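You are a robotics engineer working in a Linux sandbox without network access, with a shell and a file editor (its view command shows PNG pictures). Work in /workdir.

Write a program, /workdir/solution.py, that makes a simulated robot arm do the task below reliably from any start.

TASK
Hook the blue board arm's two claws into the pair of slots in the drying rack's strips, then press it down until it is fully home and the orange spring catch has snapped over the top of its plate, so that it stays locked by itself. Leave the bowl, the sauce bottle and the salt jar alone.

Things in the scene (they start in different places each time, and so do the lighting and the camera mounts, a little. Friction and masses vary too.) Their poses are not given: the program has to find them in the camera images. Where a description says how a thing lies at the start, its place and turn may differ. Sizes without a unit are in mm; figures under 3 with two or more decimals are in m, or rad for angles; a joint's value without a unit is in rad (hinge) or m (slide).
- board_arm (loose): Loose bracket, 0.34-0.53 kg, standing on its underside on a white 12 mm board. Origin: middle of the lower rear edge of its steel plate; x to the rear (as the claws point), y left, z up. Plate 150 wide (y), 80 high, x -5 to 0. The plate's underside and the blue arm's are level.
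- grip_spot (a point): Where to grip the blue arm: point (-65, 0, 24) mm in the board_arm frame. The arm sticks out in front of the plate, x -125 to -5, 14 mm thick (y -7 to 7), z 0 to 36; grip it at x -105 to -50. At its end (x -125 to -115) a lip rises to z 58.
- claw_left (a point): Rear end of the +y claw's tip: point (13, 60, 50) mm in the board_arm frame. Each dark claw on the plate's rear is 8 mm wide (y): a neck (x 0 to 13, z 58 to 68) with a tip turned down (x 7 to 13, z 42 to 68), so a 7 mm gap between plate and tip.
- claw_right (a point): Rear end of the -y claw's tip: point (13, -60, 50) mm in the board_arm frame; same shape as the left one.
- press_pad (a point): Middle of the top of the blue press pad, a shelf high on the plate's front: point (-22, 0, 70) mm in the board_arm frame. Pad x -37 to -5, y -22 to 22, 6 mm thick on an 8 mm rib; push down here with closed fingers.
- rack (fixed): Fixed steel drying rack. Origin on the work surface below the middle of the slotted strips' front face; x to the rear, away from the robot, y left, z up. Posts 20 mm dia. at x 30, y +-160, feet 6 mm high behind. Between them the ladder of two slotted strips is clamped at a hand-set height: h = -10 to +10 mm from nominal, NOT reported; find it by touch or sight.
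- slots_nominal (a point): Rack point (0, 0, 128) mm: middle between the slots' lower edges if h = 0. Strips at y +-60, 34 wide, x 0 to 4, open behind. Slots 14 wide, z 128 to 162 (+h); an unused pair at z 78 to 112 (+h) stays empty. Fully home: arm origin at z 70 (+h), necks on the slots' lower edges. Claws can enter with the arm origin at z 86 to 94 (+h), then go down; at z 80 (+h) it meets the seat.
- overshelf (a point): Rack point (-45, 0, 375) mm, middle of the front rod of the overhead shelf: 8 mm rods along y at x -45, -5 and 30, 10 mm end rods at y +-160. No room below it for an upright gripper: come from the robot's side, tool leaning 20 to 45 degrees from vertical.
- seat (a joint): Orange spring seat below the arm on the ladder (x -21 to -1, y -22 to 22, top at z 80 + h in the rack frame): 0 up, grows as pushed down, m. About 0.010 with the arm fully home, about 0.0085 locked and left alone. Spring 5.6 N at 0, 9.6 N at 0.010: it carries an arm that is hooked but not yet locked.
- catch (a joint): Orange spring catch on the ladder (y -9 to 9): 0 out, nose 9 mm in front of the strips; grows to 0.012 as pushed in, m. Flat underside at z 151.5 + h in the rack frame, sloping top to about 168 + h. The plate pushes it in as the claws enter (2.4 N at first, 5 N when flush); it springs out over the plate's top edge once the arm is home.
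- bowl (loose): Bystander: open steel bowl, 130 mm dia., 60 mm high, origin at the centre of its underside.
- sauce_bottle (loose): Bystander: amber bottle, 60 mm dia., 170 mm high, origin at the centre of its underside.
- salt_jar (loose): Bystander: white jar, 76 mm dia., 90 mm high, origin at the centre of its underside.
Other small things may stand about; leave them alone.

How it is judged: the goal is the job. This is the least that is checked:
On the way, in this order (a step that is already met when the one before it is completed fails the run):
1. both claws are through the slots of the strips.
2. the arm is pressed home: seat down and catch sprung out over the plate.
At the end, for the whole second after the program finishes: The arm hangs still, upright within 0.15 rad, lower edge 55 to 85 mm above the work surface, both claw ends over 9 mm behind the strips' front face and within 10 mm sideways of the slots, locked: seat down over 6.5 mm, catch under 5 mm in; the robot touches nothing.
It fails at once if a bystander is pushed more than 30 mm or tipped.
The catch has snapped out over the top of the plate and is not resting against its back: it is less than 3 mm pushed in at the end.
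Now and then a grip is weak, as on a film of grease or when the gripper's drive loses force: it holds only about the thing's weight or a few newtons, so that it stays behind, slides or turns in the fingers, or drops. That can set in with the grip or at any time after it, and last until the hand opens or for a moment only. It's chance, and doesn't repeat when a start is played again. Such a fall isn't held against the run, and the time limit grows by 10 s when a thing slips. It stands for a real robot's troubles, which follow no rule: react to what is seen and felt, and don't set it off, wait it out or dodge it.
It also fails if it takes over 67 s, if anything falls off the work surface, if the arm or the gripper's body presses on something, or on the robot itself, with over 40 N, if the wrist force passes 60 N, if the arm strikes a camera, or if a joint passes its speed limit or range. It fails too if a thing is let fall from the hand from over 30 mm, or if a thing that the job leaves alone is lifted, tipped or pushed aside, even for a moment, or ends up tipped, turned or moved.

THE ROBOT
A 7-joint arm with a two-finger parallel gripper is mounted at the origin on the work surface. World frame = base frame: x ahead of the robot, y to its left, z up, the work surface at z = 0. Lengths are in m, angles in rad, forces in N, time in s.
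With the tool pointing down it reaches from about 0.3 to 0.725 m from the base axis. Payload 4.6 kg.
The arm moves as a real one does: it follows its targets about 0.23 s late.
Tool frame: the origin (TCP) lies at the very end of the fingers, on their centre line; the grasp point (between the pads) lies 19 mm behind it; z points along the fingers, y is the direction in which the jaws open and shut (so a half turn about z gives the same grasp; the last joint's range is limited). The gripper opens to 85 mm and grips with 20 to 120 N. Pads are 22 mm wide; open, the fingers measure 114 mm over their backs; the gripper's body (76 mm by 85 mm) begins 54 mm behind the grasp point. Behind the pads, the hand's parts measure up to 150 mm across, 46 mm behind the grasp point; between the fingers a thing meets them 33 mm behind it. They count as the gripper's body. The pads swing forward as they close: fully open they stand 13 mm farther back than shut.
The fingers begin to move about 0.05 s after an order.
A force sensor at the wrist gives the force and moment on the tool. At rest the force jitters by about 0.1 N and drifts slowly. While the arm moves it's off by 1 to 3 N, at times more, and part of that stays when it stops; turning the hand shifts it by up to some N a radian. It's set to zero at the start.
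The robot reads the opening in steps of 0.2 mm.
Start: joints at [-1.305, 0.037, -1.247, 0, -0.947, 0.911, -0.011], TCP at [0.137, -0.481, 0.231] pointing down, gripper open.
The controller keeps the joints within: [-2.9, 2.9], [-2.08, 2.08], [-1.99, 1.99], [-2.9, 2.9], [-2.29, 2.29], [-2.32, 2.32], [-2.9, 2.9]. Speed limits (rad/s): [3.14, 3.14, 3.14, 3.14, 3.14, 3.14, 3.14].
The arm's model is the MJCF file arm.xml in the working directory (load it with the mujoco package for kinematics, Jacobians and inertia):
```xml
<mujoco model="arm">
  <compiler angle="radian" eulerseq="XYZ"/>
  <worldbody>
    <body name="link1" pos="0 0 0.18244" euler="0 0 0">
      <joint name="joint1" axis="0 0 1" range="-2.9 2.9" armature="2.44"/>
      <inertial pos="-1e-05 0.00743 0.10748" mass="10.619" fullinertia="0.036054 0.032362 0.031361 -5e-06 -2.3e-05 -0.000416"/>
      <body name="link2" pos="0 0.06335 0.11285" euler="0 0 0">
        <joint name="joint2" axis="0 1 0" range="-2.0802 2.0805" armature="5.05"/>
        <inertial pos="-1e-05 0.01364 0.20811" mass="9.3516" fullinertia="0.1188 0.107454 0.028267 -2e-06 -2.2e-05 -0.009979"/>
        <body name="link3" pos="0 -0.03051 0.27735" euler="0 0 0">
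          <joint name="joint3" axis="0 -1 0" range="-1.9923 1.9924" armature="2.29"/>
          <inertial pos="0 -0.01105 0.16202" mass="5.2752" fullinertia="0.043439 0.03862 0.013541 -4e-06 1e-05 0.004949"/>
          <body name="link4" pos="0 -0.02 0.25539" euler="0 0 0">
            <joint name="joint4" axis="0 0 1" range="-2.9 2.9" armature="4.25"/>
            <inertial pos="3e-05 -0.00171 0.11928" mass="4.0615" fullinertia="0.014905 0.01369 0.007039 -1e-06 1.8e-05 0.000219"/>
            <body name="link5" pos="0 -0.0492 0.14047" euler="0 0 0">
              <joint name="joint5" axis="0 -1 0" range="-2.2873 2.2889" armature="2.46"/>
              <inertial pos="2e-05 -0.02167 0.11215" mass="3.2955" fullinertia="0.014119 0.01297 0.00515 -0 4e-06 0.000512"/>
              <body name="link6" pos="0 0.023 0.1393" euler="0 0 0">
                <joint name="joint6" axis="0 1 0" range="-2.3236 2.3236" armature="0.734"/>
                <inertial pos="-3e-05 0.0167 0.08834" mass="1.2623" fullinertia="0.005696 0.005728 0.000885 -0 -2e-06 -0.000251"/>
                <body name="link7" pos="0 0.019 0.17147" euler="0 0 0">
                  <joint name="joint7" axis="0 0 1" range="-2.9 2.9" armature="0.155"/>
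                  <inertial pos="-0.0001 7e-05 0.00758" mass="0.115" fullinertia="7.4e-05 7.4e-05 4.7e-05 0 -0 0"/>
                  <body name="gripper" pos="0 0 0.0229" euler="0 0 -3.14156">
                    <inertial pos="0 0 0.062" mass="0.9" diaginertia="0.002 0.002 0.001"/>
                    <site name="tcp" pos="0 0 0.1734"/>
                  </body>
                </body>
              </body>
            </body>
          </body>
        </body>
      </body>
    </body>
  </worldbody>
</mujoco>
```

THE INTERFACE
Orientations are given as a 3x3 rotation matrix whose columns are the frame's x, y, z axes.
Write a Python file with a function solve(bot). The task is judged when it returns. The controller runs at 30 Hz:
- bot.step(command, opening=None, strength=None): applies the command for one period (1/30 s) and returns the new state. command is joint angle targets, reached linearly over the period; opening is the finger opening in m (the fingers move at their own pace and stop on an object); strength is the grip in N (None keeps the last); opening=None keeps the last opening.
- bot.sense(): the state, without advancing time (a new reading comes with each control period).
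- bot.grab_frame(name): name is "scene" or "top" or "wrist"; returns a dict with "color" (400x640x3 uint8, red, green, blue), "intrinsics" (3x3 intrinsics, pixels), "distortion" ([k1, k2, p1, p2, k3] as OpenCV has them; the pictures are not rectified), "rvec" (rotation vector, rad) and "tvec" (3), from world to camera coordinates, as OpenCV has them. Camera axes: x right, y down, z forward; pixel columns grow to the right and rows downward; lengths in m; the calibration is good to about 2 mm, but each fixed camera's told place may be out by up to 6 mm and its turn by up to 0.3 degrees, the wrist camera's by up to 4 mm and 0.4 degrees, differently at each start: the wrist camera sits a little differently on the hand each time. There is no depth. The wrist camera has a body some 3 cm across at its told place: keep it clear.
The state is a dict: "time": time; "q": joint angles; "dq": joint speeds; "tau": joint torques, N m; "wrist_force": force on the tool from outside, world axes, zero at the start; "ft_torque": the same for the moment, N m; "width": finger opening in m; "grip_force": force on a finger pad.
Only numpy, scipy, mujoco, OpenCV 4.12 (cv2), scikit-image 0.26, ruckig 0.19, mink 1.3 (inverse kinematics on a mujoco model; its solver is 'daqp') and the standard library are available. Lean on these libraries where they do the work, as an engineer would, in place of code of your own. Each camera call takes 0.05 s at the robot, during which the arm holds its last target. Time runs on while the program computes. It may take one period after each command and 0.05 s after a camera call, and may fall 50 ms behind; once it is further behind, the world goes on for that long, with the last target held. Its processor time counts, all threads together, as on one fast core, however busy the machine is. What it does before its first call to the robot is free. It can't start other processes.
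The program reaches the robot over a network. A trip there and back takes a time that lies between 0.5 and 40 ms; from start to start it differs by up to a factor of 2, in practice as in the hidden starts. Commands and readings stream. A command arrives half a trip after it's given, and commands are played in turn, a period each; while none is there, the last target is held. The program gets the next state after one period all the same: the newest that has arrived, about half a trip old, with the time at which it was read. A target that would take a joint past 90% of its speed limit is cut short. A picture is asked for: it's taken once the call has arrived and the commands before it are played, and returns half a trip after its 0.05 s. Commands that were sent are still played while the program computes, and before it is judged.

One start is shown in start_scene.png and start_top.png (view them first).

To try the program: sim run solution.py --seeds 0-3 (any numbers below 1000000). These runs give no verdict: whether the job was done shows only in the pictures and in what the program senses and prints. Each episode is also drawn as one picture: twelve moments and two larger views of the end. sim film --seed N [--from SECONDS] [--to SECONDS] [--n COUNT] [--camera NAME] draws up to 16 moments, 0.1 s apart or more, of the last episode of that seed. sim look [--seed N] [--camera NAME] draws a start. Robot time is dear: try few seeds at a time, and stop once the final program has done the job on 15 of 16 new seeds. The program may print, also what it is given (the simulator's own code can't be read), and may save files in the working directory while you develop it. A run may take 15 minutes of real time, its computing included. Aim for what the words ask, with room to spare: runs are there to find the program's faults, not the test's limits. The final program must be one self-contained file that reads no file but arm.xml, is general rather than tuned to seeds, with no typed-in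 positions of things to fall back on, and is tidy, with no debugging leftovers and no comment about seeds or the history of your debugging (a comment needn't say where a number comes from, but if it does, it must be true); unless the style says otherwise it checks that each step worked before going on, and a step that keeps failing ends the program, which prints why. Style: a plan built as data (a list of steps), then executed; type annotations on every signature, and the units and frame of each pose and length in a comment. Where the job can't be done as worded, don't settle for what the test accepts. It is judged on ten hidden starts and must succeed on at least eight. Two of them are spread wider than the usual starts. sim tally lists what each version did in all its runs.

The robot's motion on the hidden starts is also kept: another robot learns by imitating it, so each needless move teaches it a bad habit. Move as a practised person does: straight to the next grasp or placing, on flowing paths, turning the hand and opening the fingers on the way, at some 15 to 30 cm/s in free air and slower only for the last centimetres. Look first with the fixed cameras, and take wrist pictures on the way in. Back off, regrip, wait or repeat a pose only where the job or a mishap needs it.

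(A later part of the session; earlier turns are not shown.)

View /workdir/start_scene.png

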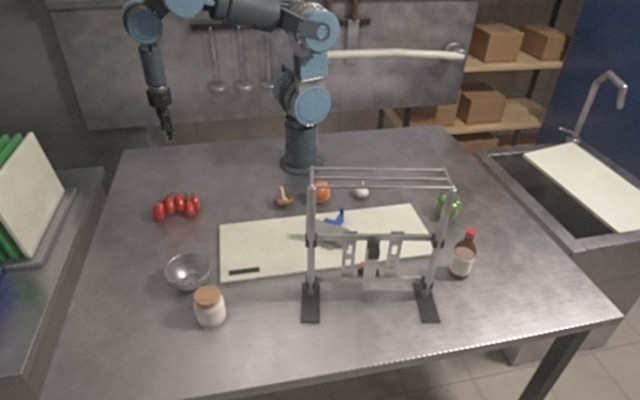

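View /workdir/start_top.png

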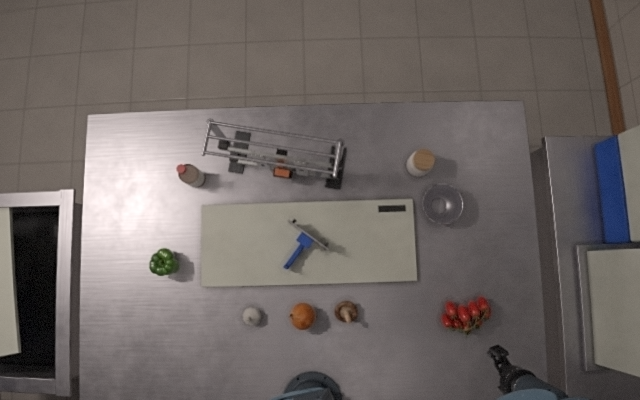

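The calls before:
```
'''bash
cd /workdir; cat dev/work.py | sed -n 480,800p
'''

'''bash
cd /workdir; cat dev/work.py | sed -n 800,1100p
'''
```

```text
        ridges = np.abs(grey - cv2.medianBlur(grey, 5)) / picture.level
        x, y, yaw = best_placing([picture.plan_view(picture.tint(BLUE), BOARD_TOP + 0.055)], BRACKET_KERNELS)
        self.bracket = pose((x, y, BOARD_TOP), yaw)
        x, y, yaw = best_placing([picture.plan_view(np.clip(darkness / 0.4, 0, 1), 0.006),
                                  picture.plan_view(np.clip(ridges / 0.05, 0, 1), SHELF_Z),
                                  picture.plan_view(np.clip(picture.tint(ORANGE), 0, 0.4), SEAT_Z)], RACK_KERNELS)
        self.rack = np.array([x, y, 0, yaw])
        self.forget(CAMERA_PART, CAMERA_SPREAD / 100)
        self.forget(RACK_PART, RACK_SPREAD * [1, 1, 0.01, 1])
        quality = min(self.fit(picture, [BRACKET], 4, least=0.4), self.fit(picture, [LADDER, FEET], 3, least=0.4))
        print("survey", round(quality, 2), coords(self.bracket).round(3), self.rack.round(3))  #DBG
        self.forget(CAMERA_PART, CAMERA_SPREAD)
        self.forget(BRACKET_PART, STANDING_SPREAD)
        self.forget(RACK_PART, RACK_SPREAD)
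        shared = np.zeros((17, 2))  # the top camera's own error shifts both things alike
        shared[BRACKET_PART][:2], shared[RACK_PART][:2] = self.bracket[:2, :2].T, np.eye(2)
        self.covariance += shared @ shared.T * (8 * MM) ** 2
        if quality < 0.3:
            raise Mishap("the top camera does not show the bracket and the rack")


# ---------------------------------------------------------------------------- motion

class Robot:
    """Moves the hand frame along curves, by differential inverse kinematics."""

    def __init__(self, bot: Any) -> None:
        model = mujoco.MjModel.from_xml_path("arm.xml")
        self.model, self.data = model, mujoco.MjData(model)
        self.configuration = mink.Configuration(model)
        self.reach = mink.FrameTask("tcp", "site", position_cost=1.0, orientation_cost=0.3)
        self.posture = mink.PostureTask(model, np.array([0, 1, 2, 1.5, 1, 1, 0]) * 1e-3, gain=0.01)
        self.posture.set_target(np.array([0, 0, -1.4, 0, -1.4, 0, 0]))
        self.limits = [mink.ConfigurationLimit(model, gain=0.3, min_distance_from_limits=0.02),
                       mink.VelocityLimit(model, {model.joint(i).name: 1.2 for i in range(model.njnt)})]
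        self.bot, self.state = bot, bot.sense()
        self.configuration.update(self.state["q"])
        self.target = self.hand  # commanded hand pose, m, world frame
        self.speed = 0.0  # m/s along the path
        self.opening = self.state["width"]  # m
        self.force_zero = np.zeros(3)  # N, world axes

    @property
    def hand(self) -> Array:
        """Measured hand pose, m, world frame."""
        self.data.qpos[:] = self.state["q"]
        mujoco.mj_kinematics(self.model, self.data)
        tcp = np.eye(4)
        tcp[:3, :3], tcp[:3, 3] = self.data.site_xmat[0].reshape(3, 3), self.data.site_xpos[0]
        return tcp @ inv(TCP)

    @property
    def force(self) -> Array:
        """Force on the tool since the last taring, N, world axes."""
        return self.state["wrist_force"] - self.force_zero

    @property
    def moment(self) -> float:
        """Moment on the tool about the jaw axis, N m; the held bracket's weight adds to it."""
        return float(self.hand[:3, 1] @ self.state["ft_torque"])

    @property
    def lean(self) -> float:
        """Angle of the tool from vertical, rad; positive with the fingertips ahead."""
        return LEAN - coords(self.hand)[4]

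    def tare(self) -> None:
        self.force_zero = np.array(self.state["wrist_force"])

    def arrived(self) -> bool:
        return bool(np.linalg.norm((self.hand - self.target)[:3, 3]) < 1.5 * MM)

    def picture(self, name: str) -> Picture:
        frame = self.bot.grab_frame(name)
        self.state = self.bot.sense()
        return Picture(frame)

    def command(self, hand: Array) -> None:
        """Aim at a hand pose (m, world frame) for one period."""
        self.target = hand
        self.reach.set_target(mink.SE3.from_matrix(hand @ TCP))
        for _ in range(2):
            velocity = mink.solve_ik(self.configuration, [self.reach, self.posture], PERIOD, "daqp", 1e-7,
                                     limits=self.limits)
            self.configuration.integrate_inplace(velocity, PERIOD)
        self.state = self.bot.step(self.configuration.q, self.opening, GRIP_FORCE)

    def stop(self) -> None:
        """Make where the hand is its target, so that the lagging arm does not press on."""
        self.speed = 0.0
        self.command(self.hand)

    def hold(self, seconds: float, until: Callable[[], bool]) -> None:
        """Keep the present target for `seconds`, or less if `until` comes true."""
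        for _ in range(round(seconds / PERIOD)):
            if until():
                return
            self.command(self.target)

    def follow(self, path: Callable[[Array], Sequence[Array]], speed: float, end_speed: float,
               watch: Callable[[float, float], bool]) -> None:
        """Follow a Bezier curve at `speed` (m/s), arriving at `end_speed` (m/s).

        `path` turns the starting hand pose into the curve's other control poses (m, world frame).
        It is asked anew each period, so the curve tracks the estimates. `watch` is given the
        distance covered and the curve's length (m), and stops the hand by returning True.
        """
        def controls() -> Array:
            rows = np.array([coords(frame) for frame in (start, *path(start))])
            rows[:, 3] = np.unwrap(rows[:, 3])
            return rows

        start = self.target
        points, grid = controls(), np.linspace(0, 1, 200)
        steps = np.diff(BPoly(points[:, None], [0, 1])(grid), axis=0) * [1, 1, 1, 0.2, 0.2, 0.2]
        arc = np.r_[0, np.cumsum(np.linalg.norm(steps, axis=1) + 1e-9)]  # m; a radian counts as 0.2 m
        timing, now, then = ruckig.Ruckig(1, PERIOD), ruckig.InputParameter(1), ruckig.OutputParameter(1)
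        now.current_position, now.current_velocity = [0.0], [self.speed]
        now.target_position, now.target_velocity = [arc[-1]], [end_speed]
        now.max_velocity, now.max_acceleration, now.max_jerk = [speed], [0.7], [6.0]
        moving = True
        while moving:
            moving = timing.update(now, then) == ruckig.Result.Working
            then.pass_to_input(now)
            done, self.speed = (then.new_position[0], then.new_velocity[0]) if moving else (arc[-1], end_speed)
            points += 0.3 * (controls() - points)
            at = BPoly(points[:, None], [0, 1])(np.interp(done, arc, grid))
            self.command(pose(at[:3], *at[3:]))
            if watch(done, arc[-1]):
                return self.stop()


# ---------------------------------------------------------------------------- the job

def nothing() -> None:
    """Default for a step's callbacks."""


@dataclass(frozen=True)
class Step:
    """One entry of a plan: set the fingers, follow a path, wait, check."""
    name: str
    path: Optional[Callable[[Array], Sequence[Array]]] = None  # see Robot.follow
    speed: float = 0.25  # m/s
    end_speed: float = 0.0  # m/s, carried into the next step
    opening: Optional[float] = None  # m
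    looks: Sequence[tuple[float, Callable[[], Any]]] = ()  # where on the path (m; negative: from its end) to look
    force_limit: float = 14.0  # N since the last taring that counts as running into something
    guard: Callable[[], Optional[bool]] = nothing  # each period on the path: True ends it, or raises a Mishap
    wait: float = 0.0  # s, at most
    until: Callable[[], Optional[bool]] = nothing  # True ends the wait
    check: Callable[[], None] = nothing  # raises a Mishap if the step has not worked


def require(condition: bool, why: str, kind: type[Mishap] = Mishap) -> None:
    if not condition:
        raise kind(why)


def raised(frame: Array, height: float) -> Array:
    """A pose (m, world frame) moved straight up by `height` (m)."""
    return pose((0, 0, height)) @ frame


def backed(hand: Array, distance: float) -> Array:
    """A hand pose (m, world frame) drawn back along the fingers by `distance` (m)."""
    return hand @ pose(-distance * TOOL_AXIS)


def resting(middle: Array, yaw: float, pitch: float) -> Array:
    """Bracket pose (m, world frame) that touches the board, with MIDDLE over the world point `middle` (m)."""
    turned = pose(yaw=yaw, pitch=pitch)
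    turned[:3, 3] = np.r_[(middle - apply(turned, MIDDLE))[:2], BOARD_TOP - apply(turned, BRACKET.points)[:, 2].min()]
    return turned


class Job:
    """Builds plans from what has been seen, and carries them out."""

    def __init__(self, bot: Any) -> None:
        self.robot, self.scene = Robot(bot), Scene()
        self.camera = inv(self.robot.hand) @ self.robot.picture("wrist").camera  # as told, m, hand frame
        self.gripped = np.eye(4)  # bracket pose just after the grip, m, hand frame
        self.grip_height = 0.0  # hand's world z at the grip, m
        self.moment_error: Optional[float] = None  # N m that the empty hand reads, over the sine of its lean
        self.rack_sightings = 0  # wrist pictures in a row that agree with the rack's estimate
        self.failures: Counter[str] = Counter()

    # ------------------------------------------------------------ where things are

    @property
    def bracket(self) -> Array:
        """Bracket pose, m, world frame."""
        return self.robot.hand @ self.scene.bracket if self.scene.held else self.scene.bracket

    @property
    def at_ladder(self) -> Array:
        """x, y, z (m) and yaw, pitch, roll (rad) of the bracket in the ladder frame."""
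        return coords(inv(self.scene.ladder) @ self.bracket)

    @property
    def felt(self) -> Array:
        """Force on the tool since the last taring, N, ladder axes."""
        return self.scene.ladder[:3, :3].T @ self.robot.force

    def hooked(self) -> bool:
        """Whether both claw tips are through their slots and down behind the strips."""
        tips = apply(inv(self.scene.ladder) @ self.bracket, [(0.010, 0.06, 0.042), (0.010, -0.06, 0.042)])
        return bool((tips[:, 0] > 0.004).all() and (abs(abs(tips[:, 1]) - 0.06) < 0.007).all()
                    and (abs(tips[:, 2] - 0.118) < 0.010).all())

    def astride(self) -> bool:
        """Whether the open fingers are round the arm, near the planned grasp."""
        offset = coords(inv(self.bracket @ GRASP) @ self.robot.hand)
        return bool(abs(offset[1]) < 0.012 and np.linalg.norm(offset[:3]) < 0.03 and abs(offset[3:]).max() < 14 * DEG)

    def hand_at(self, x: float, z: float) -> Array:
        """Hand pose (m, world frame) that holds the bracket upright at x, z (m, ladder frame)."""
        return self.scene.ladder @ pose((x, 0, z)) @ inv(self.scene.bracket)

    def away_from_rack(self, frame: Array, excess: float) -> Array:
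        """A pose (m, world frame) moved towards the robot's side of the rack by `excess` (m), if that is positive."""
        return pose(-max(excess, 0.0) * self.scene.ladder[:3, 0]) @ frame

    def clear_of_rack(self, hand: Array) -> bool:
        """Whether gripper, wrist and camera keep clear of the rack at a hand pose (m, world frame)."""
        balls = apply(inv(self.scene.ladder) @ raised(hand, self.scene.rack[2]) @ TCP, HAND_BALLS[:, :3])
        return bool((KEEP_OUT.distance(balls) > HAND_BALLS[:, 3]).all())

    def grasp(self) -> Optional[Array]:
        """The planned grasp, or else the nearest usable one on the arm's end; hand pose, m, bracket frame."""
        pitch = coords(self.bracket)[4]
        options = [GRASP] if pitch < 15 * DEG else []
        options += [pose(END_GRASP, pitch=LEAN - lean - pitch)
                    for lean in np.arange(max(30 * DEG - pitch, -20 * DEG), 46 * DEG, 3 * DEG)]
        return next((option for option in options
                     if all(self.clear_of_rack(backed(self.bracket @ option, d)) for d in (0, 0.04, 0.08))), None)

    # ------------------------------------------------------------ looking

    def snapshot(self) -> tuple[Picture, Array, list[tuple[Shape, Array]]]:
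        """A wrist picture, and the hand's and the fingers' poses (m, world frame) when it was taken."""
        picture = self.robot.picture("wrist")
        hand = picture.camera @ inv(self.camera)
        return picture, hand, [(fingers(self.robot.state["width"]), hand @ TCP)]

    def confirm_bracket(self) -> None:
        require(self.look_at_bracket(), "the bracket is not where it was seen")

    def look_at_bracket(self) -> bool:
        picture, hand, blockers = self.snapshot()
        quality = self.scene.fit(picture, [BRACKET], 32, hand, blockers)
        print("  bracket", round(quality, 2), (coords(self.bracket) * [1e3, 1e3, 1e3, 57.3, 57.3, 57.3]).round(1))  #DBG
        return quality >= MATCHED

    def find_in_hand(self, picture: Picture, hand: Array, blockers: Sequence[tuple[Shape, Array]]) -> bool:
        """Find the bracket between the pads; `hand` and `blockers` in m, world frame."""
        pinched = [(-0.058, 0.025), (-0.065, 0.042), (-0.085, 0.025), (-0.09, 0.048), (-0.11, 0.02), (-0.115, 0.045),
                   (-0.135, 0.03)]  # x, z of the grasp point, m, bracket frame
        guesses = [inv(pose((x, 0, z), pitch=-turn * DEG)) for x, z in pinched for turn in range(-20, 91, 10)]
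        return self.scene.search(picture, guesses, SLIP_SPREAD, hand, blockers)

    def confirm_grip(self, picture: Picture, hand: Array, blockers: Sequence[tuple[Shape, Array]]) -> None:
        """Check that the bracket sits as it was gripped; `hand` and `blockers` in m, world frame."""
        scene = self.scene
        scene.loosen(BRACKET_PART, CREEP_SPREAD)
        quality = scene.fit(picture, [BRACKET], 11, hand, blockers)
        if quality < MATCHED:
            require(scene.search(picture, [scene.bracket], SLIP_SPREAD, hand, blockers), "the bracket has slipped", Slip)
        moved = apply(scene.bracket, BRACKET.points) - apply(self.gripped, BRACKET.points)
        print("  grip", round(quality, 2), round(np.linalg.norm(moved, axis=1).max() * 1e3, 1), end="")  #DBG
        require(np.linalg.norm(moved, axis=1).max() < 3.5 * MM, "the bracket has shifted in the fingers", Slip)

    def look_at_grip(self) -> None:
        self.confirm_grip(*self.snapshot())

    def look_at_rack(self) -> None:
        picture, hand, blockers = self.snapshot()
        self.confirm_grip(picture, hand, blockers)
        if not self.rack_sightings:
            self.scene.loosen(RACK_PART, RACK_SPREAD)
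        quality = self.scene.fit(picture, [LADDER, FEET], 0 if self.rack_sightings else 35, hand, blockers, least=0.6)
        self.rack_sightings = self.rack_sightings + 1 if quality >= 0.6 else 0
        print("  rack", round(quality, 2), (self.scene.rack * [1e3, 1e3, 1e3, 57.3]).round(1), (self.at_ladder[:3] * 1e3).round(1))  #DBG

    def catch_is_out(self, picture: Picture) -> bool:
        """Whether the catch's nose shows orange in front of the plate's top edge."""
        nose = np.array([(x, y, 0.153) for x in (-0.0072, -0.0062) for y in (-0.005, 0, 0.005)])  # m, ladder frame
        pixels = picture.pixels(apply(self.scene.placed(np.zeros(17), picture.camera, np.eye(4))[LADDER], nose))
        print("  catch", sample(picture.tint(ORANGE), pixels[None]).round(2))  #DBG
        return bool(np.median(sample(picture.tint(ORANGE), pixels[None])) > TINTED)

    def find_bracket(self) -> None:
        """Find the bracket wherever it has come to rest."""
        picture, hand, blockers = self.snapshot()
        self.robot.tare()
        last = coords(self.bracket)
        pixels = np.argwhere(picture.tint(BLUE)[::4, ::4] > TINTED)[:, ::-1] * 4
        require(len(pixels) > 20, "the wrist camera does not show the bracket")
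        guesses = [self.bracket, self.scene.ladder @ pose((0, 0, SEAT_Z))]
        for turn, pitch in itertools.product(range(-60, 61, 12), (-30, -15, 0, 15, 30, 45, 60, 73, 88)):
            height = apply(resting(np.zeros(3), 0, pitch * DEG), MIDDLE)[2]
            middle = picture.on_plane(pixels.mean(0), height)[0]
            guesses.append(resting(middle, last[3] + turn * DEG, pitch * DEG))
        require(self.scene.search(picture, guesses, LOOSE_SPREAD, hand, blockers), "the bracket's pose is unclear")

    # ------------------------------------------------------------ guards and checks

    def note_empty_hand(self) -> None:
        require(self.robot.arrived(), "the hand has not reached the arm")
        if self.moment_error is None:
            self.moment_error = self.robot.moment / np.sin(self.robot.lean)
        self.robot.tare()

    def gripping(self) -> bool:
        return self.robot.state["grip_force"] > GRIP_FORCE / 2

    def arm_between_pads(self) -> bool:
        return 0.009 < self.robot.state["width"] < 0.018

    def loaded(self) -> bool:
```

```text
    def loaded(self) -> bool:
        """Whether the bracket's weight is on the hand."""
        return self.moment_error is not None and self.robot.moment - self.moment_error * np.sin(self.robot.lean) > 0.15

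    def check_free(self) -> None:
        require(not self.loaded(), "the bracket has snagged on a finger", Slip)

    def take_hold(self) -> None:
        require(self.arm_between_pads(), "the fingers have not closed on the arm")
        self.scene.attach(self.robot.hand)
        self.gripped, self.grip_height = self.scene.bracket, self.robot.hand[2, 3]
        self.guard_grip()
        picture, hand, blockers = self.snapshot()
        quality = self.scene.fit(picture, [BRACKET], 24, hand, blockers)
        print("  hold", round(quality, 2), (coords(inv(self.scene.bracket)) * [1e3, 1e3, 1e3, 57.3, 57.3, 57.3]).round(1))  #DBG
        require(quality >= MATCHED, "the bracket is not where it was gripped", Slip)
        self.gripped = self.scene.bracket

    def guard_grip(self) -> None:
        require(self.arm_between_pads(), "the bracket has dropped", Slip)
        require(self.gripping(), "the grip has lost its force", Slip)

    def guard_load(self) -> None:
        self.guard_grip()
        if self.robot.hand[2, 3] > self.grip_height + 3 * MM:
            require(self.loaded(), "the bracket's weight has left the hand", Slip)

    def check_lined_up(self) -> None:
        require(self.rack_sightings >= 2, "the wrist camera did not find the slots")
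        self.robot.tare()

    def guard_entry(self) -> bool:
        self.guard_grip()
        return self.felt[0] < -11

    def check_through(self) -> None:
        self.look_at_grip()
        print("  through", (self.at_ladder[:3] * 1e3).round(1), self.felt.round(1))  #DBG
        require(self.at_ladder[0] > -3 * MM, "the claws have not gone through the slots")

    def guard_press(self) -> bool:
        self.guard_grip()
        return self.felt[2] > (16 if self.at_ladder[2] < HOME_Z + 0.7 * MM else 23)

    def check_home(self) -> None:
        self.robot.stop()
        print("  home", (self.at_ladder[:3] * 1e3).round(1), self.felt.round(1))  #DBG
        picture, hand, blockers = self.snapshot()
        if not self.catch_is_out(picture):
            self.confirm_grip(picture, hand, blockers)
            raise Mishap("the catch has not snapped over the plate")

    def check_released(self) -> None:
        require(self.robot.state["width"] > 0.02, "the fingers have not opened")
        self.scene.detach(self.robot.hand)
        self.robot.tare()

    def check_locked(self) -> None:
        picture, hand, blockers = self.snapshot()
        self.scene.loosen(BRACKET_PART, SLIP_SPREAD / 4)
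        found = self.scene.fit(picture, [BRACKET], 16, hand, blockers) >= MATCHED
        print("  locked", found, (self.at_ladder * [1e3, 1e3, 1e3, 57.3, 57.3, 57.3]).round(1))  #DBG
        require(found and self.hooked() and self.catch_is_out(picture), "the bracket has not stayed locked")

    # ------------------------------------------------------------ plans

    def plan_pick(self, grasp: Array) -> list[Step]:
        """Steps that end with the bracket gripped at `grasp` (hand pose, m, bracket frame)."""
        def above(distance: float) -> Array:
            return backed(self.scene.bracket @ grasp, distance)

        def swing(start: Array) -> list[Array]:
            if not far:
                return [above(0.12), above(0.11), above(0.075)]
            half = (coords(start) + coords(above(0.2))) / 2
            half[:2] *= 0.52 / np.hypot(*half[:2])  # m from the base axis: bends the path round the robot
            return [pose(half[:3], *half[3:]), above(0.2), above(0.2), above(0.08)]

        far = np.linalg.norm((above(0) - self.robot.hand)[:3, 3]) > 0.28
        approach = [
            Step("reach over the bracket", swing, speed=0.3 if far else 0.18, end_speed=0.12, opening=OPEN,
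                 looks=[(-0.04, self.look_at_bracket)]),
            Step("come down round the arm", lambda start: [above(0.035), above(0.015), above(0)], speed=0.15,
                 looks=[(-0.06, self.confirm_bracket)],
                 wait=0.8, until=self.robot.arrived, check=self.note_empty_hand),
        ] if not self.astride() else [
            Step("settle round the arm", lambda start: [above(0)], speed=0.08, opening=OPEN,
                 wait=0.8, until=self.robot.arrived, check=self.note_empty_hand),
        ]
        return approach + [Step("grip the arm", opening=0.0, wait=0.8, until=self.gripping, check=self.take_hold)]

    def lift_off(self, start: Array) -> Array:
        """First control pose of a lift from hand pose `start`: up, and out from under the seat (m, world frame)."""
        nearest = apply(inv(self.scene.ladder) @ start @ self.scene.bracket, BRACKET.points)[:, 0].max()
        return self.away_from_rack(raised(start, 0.05), min(nearest + 0.045, 0.05))

    def plan_hook(self, in_front: bool) -> list[Step]:
        """Steps that put the held bracket's claws through the slots; `in_front` if it is at the slots already."""
        def carry(start: Array) -> list[Array]:
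            x, _, z, *_ = coords(inv(self.scene.ladder) @ start @ self.scene.bracket)
            if in_front:
                return [self.hand_at(x, max(z, ENTRY_Z))] * 2 + [self.hand_at(-0.08, ENTRY_Z)] * 2
            turn_in = self.hand_at(np.clip(x, -0.13, -0.095), ENTRY_Z + 0.004)
            return [self.lift_off(start), turn_in, turn_in, self.hand_at(-0.065, ENTRY_Z + 0.004)]

        return [
            Step("draw back from the slots", carry, speed=0.08, guard=self.guard_grip, force_limit=25) if in_front else
            Step("carry to the rack", carry, speed=0.22, end_speed=0.06, guard=self.guard_load, force_limit=25,
                 looks=[(0.025, self.look_at_grip)]),
            Step("line up with the slots", lambda start: [self.hand_at(x, ENTRY_Z) for x in (-0.045, -0.033, -0.02)],
                 speed=0.06, end_speed=0.02, guard=self.guard_load,
                 looks=[(mark, self.look_at_rack) for mark in (-0.042, -0.026, -0.010)],
                 check=self.check_lined_up),
            Step("put the claws through", lambda start: [self.hand_at(-0.015, ENTRY_Z), self.hand_at(FLUSH_X, ENTRY_Z)],
                 speed=0.02, guard=self.guard_entry, wait=0.25,
                 until=lambda: self.at_ladder[0] > -2.2 * MM or self.guard_entry(), check=self.check_through),
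        ]

    def plan_press(self) -> list[Step]:
        """Steps that press the held, hooked bracket home and leave it."""
        def down(start: Array) -> list[Array]:
            z = coords(inv(self.scene.ladder) @ start @ self.scene.bracket)[2]
            return [self.hand_at(FLUSH_X, z), self.hand_at(FLUSH_X, z), self.hand_at(FLUSH_X, HOME_Z + 0.002)]

        return [
            Step("lower onto the seat", down, speed=0.025, end_speed=0.01, guard=self.guard_press, force_limit=36,
                 check=lambda: require(self.felt[2] < 23, "the claws catch on the slots' edges")),
            Step("press home", lambda start: [self.hand_at(FLUSH_X, HOME_Z - 0.004)], speed=0.01,
                 guard=self.guard_press, force_limit=36, wait=0.3, until=self.guard_press, check=self.check_home),
            self.let_go(),
            Step("leave the bracket", lambda start: [backed(start, 0.06)], speed=0.2, check=self.check_locked),
        ]

    def let_go(self, opening: float = OPEN) -> Step:
        """The step that opens the fingers to `opening` (m)."""
        return Step("let go", opening=opening, wait=0.8, until=lambda: self.robot.state["width"] > 0.6 * opening,
                    check=self.check_released)

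    def set_down(self, floor: float) -> Step:
        """The step that lowers the hand until the bracket rests, at most to world z = `floor` (m)."""
        def sink(start: Array) -> list[Array]:
            return [raised(start, min(floor - start[2, 3], -MM))]

        return Step("set the bracket down", sink, speed=0.012, guard=lambda: self.robot.force[2] > 7, force_limit=25)

    def plan_righting(self, grasp: Array) -> list[Step]:
        """Steps that stand a toppled bracket up, gripped at `grasp` (hand pose, m, bracket frame).

        It is turned sideways, where the hand has room to lean. If even that lean is not enough,
        it is laid on its claws there, to be gripped again from a better side.
        """
        spot = apply(self.scene.ladder, (-0.19, 0, 0))  # m, world frame
        yaw = np.arctan2(spot[1], spot[0]) + np.copysign(65 * DEG, spot[1])
        tilt = max(LEAN - coords(grasp)[4] - 60 * DEG, 0.0)
        goal = resting(spot, yaw, tilt if tilt < 14 * DEG else ON_CLAWS)  # bracket pose, m, world frame

        def turn_over(start: Array) -> list[Array]:
            end = goal @ inv(self.scene.bracket)
            high = raised(end, 0.18 - end[2, 3])
            return [self.lift_off(start), pose(high[:3, 3], *coords(start)[3:]), high, high, raised(end, 0.008)]

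        return [Step("turn the bracket over", turn_over, speed=0.18, guard=self.guard_grip, force_limit=25,
                     wait=0.3, until=self.robot.arrived, check=self.robot.tare),
                self.set_down((goal @ grasp)[2, 3] - 0.018), self.let_go(WIDE), *self.plan_find()]

    def plan_shed(self) -> list[Step]:
        """Steps that free the hand of a bracket that hangs in it anyhow, and find it again."""
        steps = [self.set_down(BOARD_TOP + 0.025), self.let_go(WIDE)]
        if not self.scene.held:
            steps.append(Step("slide out from under the lip", lambda start: [start @ pose((0.02, 0, 0))], speed=0.03,
                              guard=lambda: np.linalg.norm(self.robot.force) > 10, force_limit=25))
        return steps + self.plan_find()

    def plan_put_down(self) -> list[Step]:
        """Steps that get a bracket that has shifted in the fingers onto the board."""
        x, _, _, _, pitch, _ = self.at_ladder
        aloft = apply(self.bracket, BRACKET.points)[:, 2].min() > BOARD_TOP + 0.006
        if pitch > 30 * DEG and not aloft:
            return self.plan_shed()
        standing = pose(np.r_[self.bracket[:2, 3], BOARD_TOP], coords(self.robot.hand)[3])  # bracket, m, world frame
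        standing = self.away_from_rack(standing, (x + 0.12) * aloft)
        turn = np.clip(coords(self.scene.bracket)[4], -10 * DEG, 10 * DEG)
        end = standing @ pose(inv(self.scene.bracket)[:3, 3], pitch=-turn)  # hand, m, world frame
        gap = BOARD_TOP + 0.006 - apply(end @ self.scene.bracket, BRACKET.points)[:, 2].min()
        near = raised(end, gap if aloft else self.robot.hand[2, 3] - end[2, 3])

        def descend(start: Array) -> list[Array]:
            return [raised(near, max(start[2, 3] - near[2, 3], 0.0))] * 2 + [near]

        steps = [Step("bring the bracket down", descend, speed=0.12, guard=lambda: self.robot.force[2] > 9,
                      force_limit=20, wait=0.3, until=self.robot.arrived, check=self.robot.tare)]
        if pitch > 30 * DEG:
            return steps + self.plan_shed()
        return steps + [self.set_down(end[2, 3] - 0.003), self.let_go(), self.see_nearby()]

    def plan_find(self) -> list[Step]:
        """Steps that take the open hand up to where the wrist camera finds the bracket."""
        def rise(start: Array) -> list[Array]:
            further = 0.03 * self.failures["look for the bracket"]
            view = backed(pose(np.r_[self.bracket[:2, 3], 0.05], coords(start)[3]) @ GRASP, 0.14 + further)
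            view = self.away_from_rack(view, (inv(self.scene.ladder) @ view)[0, 3] + 0.14 + further)
            return [raised(backed(start, 0.04), 0.03), raised(view, 0.01), view]

        return [Step("look for the bracket", rise, speed=0.18, opening=WIDE, force_limit=25,
                     looks=[(mark, self.check_free) for mark in (0.045, 0.07, -MM)],
                     wait=0.5, until=self.robot.arrived, check=self.find_bracket)]

    def plan_from_rest(self) -> list[Step]:
        """The plan for a bracket that has been seen and is not in the hand."""
        grasp = self.grasp()
        require(grasp is not None and abs(coords(self.bracket)[5]) < 40 * DEG, "the bracket lies where it cannot be gripped")
        if grasp is not GRASP:
            return self.plan_pick(grasp) + self.plan_righting(grasp)
        x, y, z, *_ = self.at_ladder
        hook = [] if self.hooked() else self.plan_hook(in_front=x > -0.025 and abs(y) < 0.01 and z > 0.06)
        return self.plan_pick(grasp) + hook + self.plan_press()

    def plan_after(self, mishap: Mishap) -> list[Step]:
        """The plan that makes good a mishap, from what the fingers and the wrist camera now say."""
        robot, scene = self.robot, self.scene
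        robot.stop()
        robot.hold(0.4, nothing)
        pinched, slipped = scene.held and self.arm_between_pads(), isinstance(mishap, Slip)
        x, _, z, *_ = self.at_ladder
        if pinched and not slipped and abs(coords(self.gripped)[4]) < 5 * DEG and x > -0.07 and z > 0.06:
            self.rack_sightings = 0
            return ([] if self.hooked() else self.plan_hook(in_front=True)) + self.plan_press()
        robot.tare()
        if not pinched:
            return self.plan_shed() if slipped and self.loaded() else [self.let_go(WIDE), *self.plan_find()]
        if not self.find_in_hand(*self.snapshot()):
            return self.plan_shed()
        return [self.let_go(), self.see_nearby()] if self.hooked() else self.plan_put_down()

    def see_nearby(self) -> Step:
        return Step("see how the bracket stands", wait=0.3, check=self.find_nearby)

    def find_nearby(self) -> None:
        """Find the bracket close to where it was let go."""
        picture, hand, blockers = self.snapshot()
        x, y, _, yaw, _, _ = coords(self.bracket)
        guesses = [self.bracket, pose((x, y, BOARD_TOP), yaw), self.scene.ladder @ pose((0, 0, SEAT_Z))]
        require(self.scene.search(picture, guesses, LOOSE_SPREAD / 2, hand, blockers) and self.astride(),
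                "the bracket has not stayed between the fingers")

    # ------------------------------------------------------------ execution

    def execute(self, step: Step) -> None:
        """Carry out one step; raises a Mishap if it does not work."""
        robot, looks = self.robot, list(step.looks)

        def watch(done: float, length: float) -> bool:
            if step.guard():
                return True
            require(np.linalg.norm(robot.force) < step.force_limit, "the hand has run into something")
            if looks and done >= looks[0][0] + length * (looks[0][0] < 0):
                looks.pop(0)[1]()
            return False

        if step.opening is not None:
            robot.opening = step.opening
        if step.path:
            robot.follow(step.path, step.speed, step.end_speed, watch)
        robot.hold(step.wait, step.until)
        step.check()

    def run(self) -> None:
        """Execute plans until the bracket is locked; raises a Mishap if a step keeps failing."""
        self.scene.survey(self.robot.picture("top"))
        plan = self.plan_from_rest()
        while True:
            try:
                for step in plan:
                    print(round(self.robot.state["time"], 2), step.name)  #DBG
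                    self.execute(step)
            except Mishap as mishap:
                print(f"{self.robot.state['time']:.1f} s, {step.name}: {mishap}")
                self.failures[step.name] += 1
                require(self.failures[step.name] < MAX_FAILURES, f"'{step.name}' keeps failing: {mishap}")
                plan = self.plan_after(mishap)
                continue
            if step.check == self.check_locked:
                return
            plan = self.plan_from_rest()


def solve(bot: Any) -> None:
    np.set_printoptions(suppress=True, linewidth=200)  #DBG
    job = Job(bot)
    try:
        job.run()
        print("The bracket is home and the catch is out over its plate.")
    except Mishap as mishap:
        job.robot.stop()
        job.robot.hold(0.3, nothing)
        print(f"Giving up: {mishap}")
```

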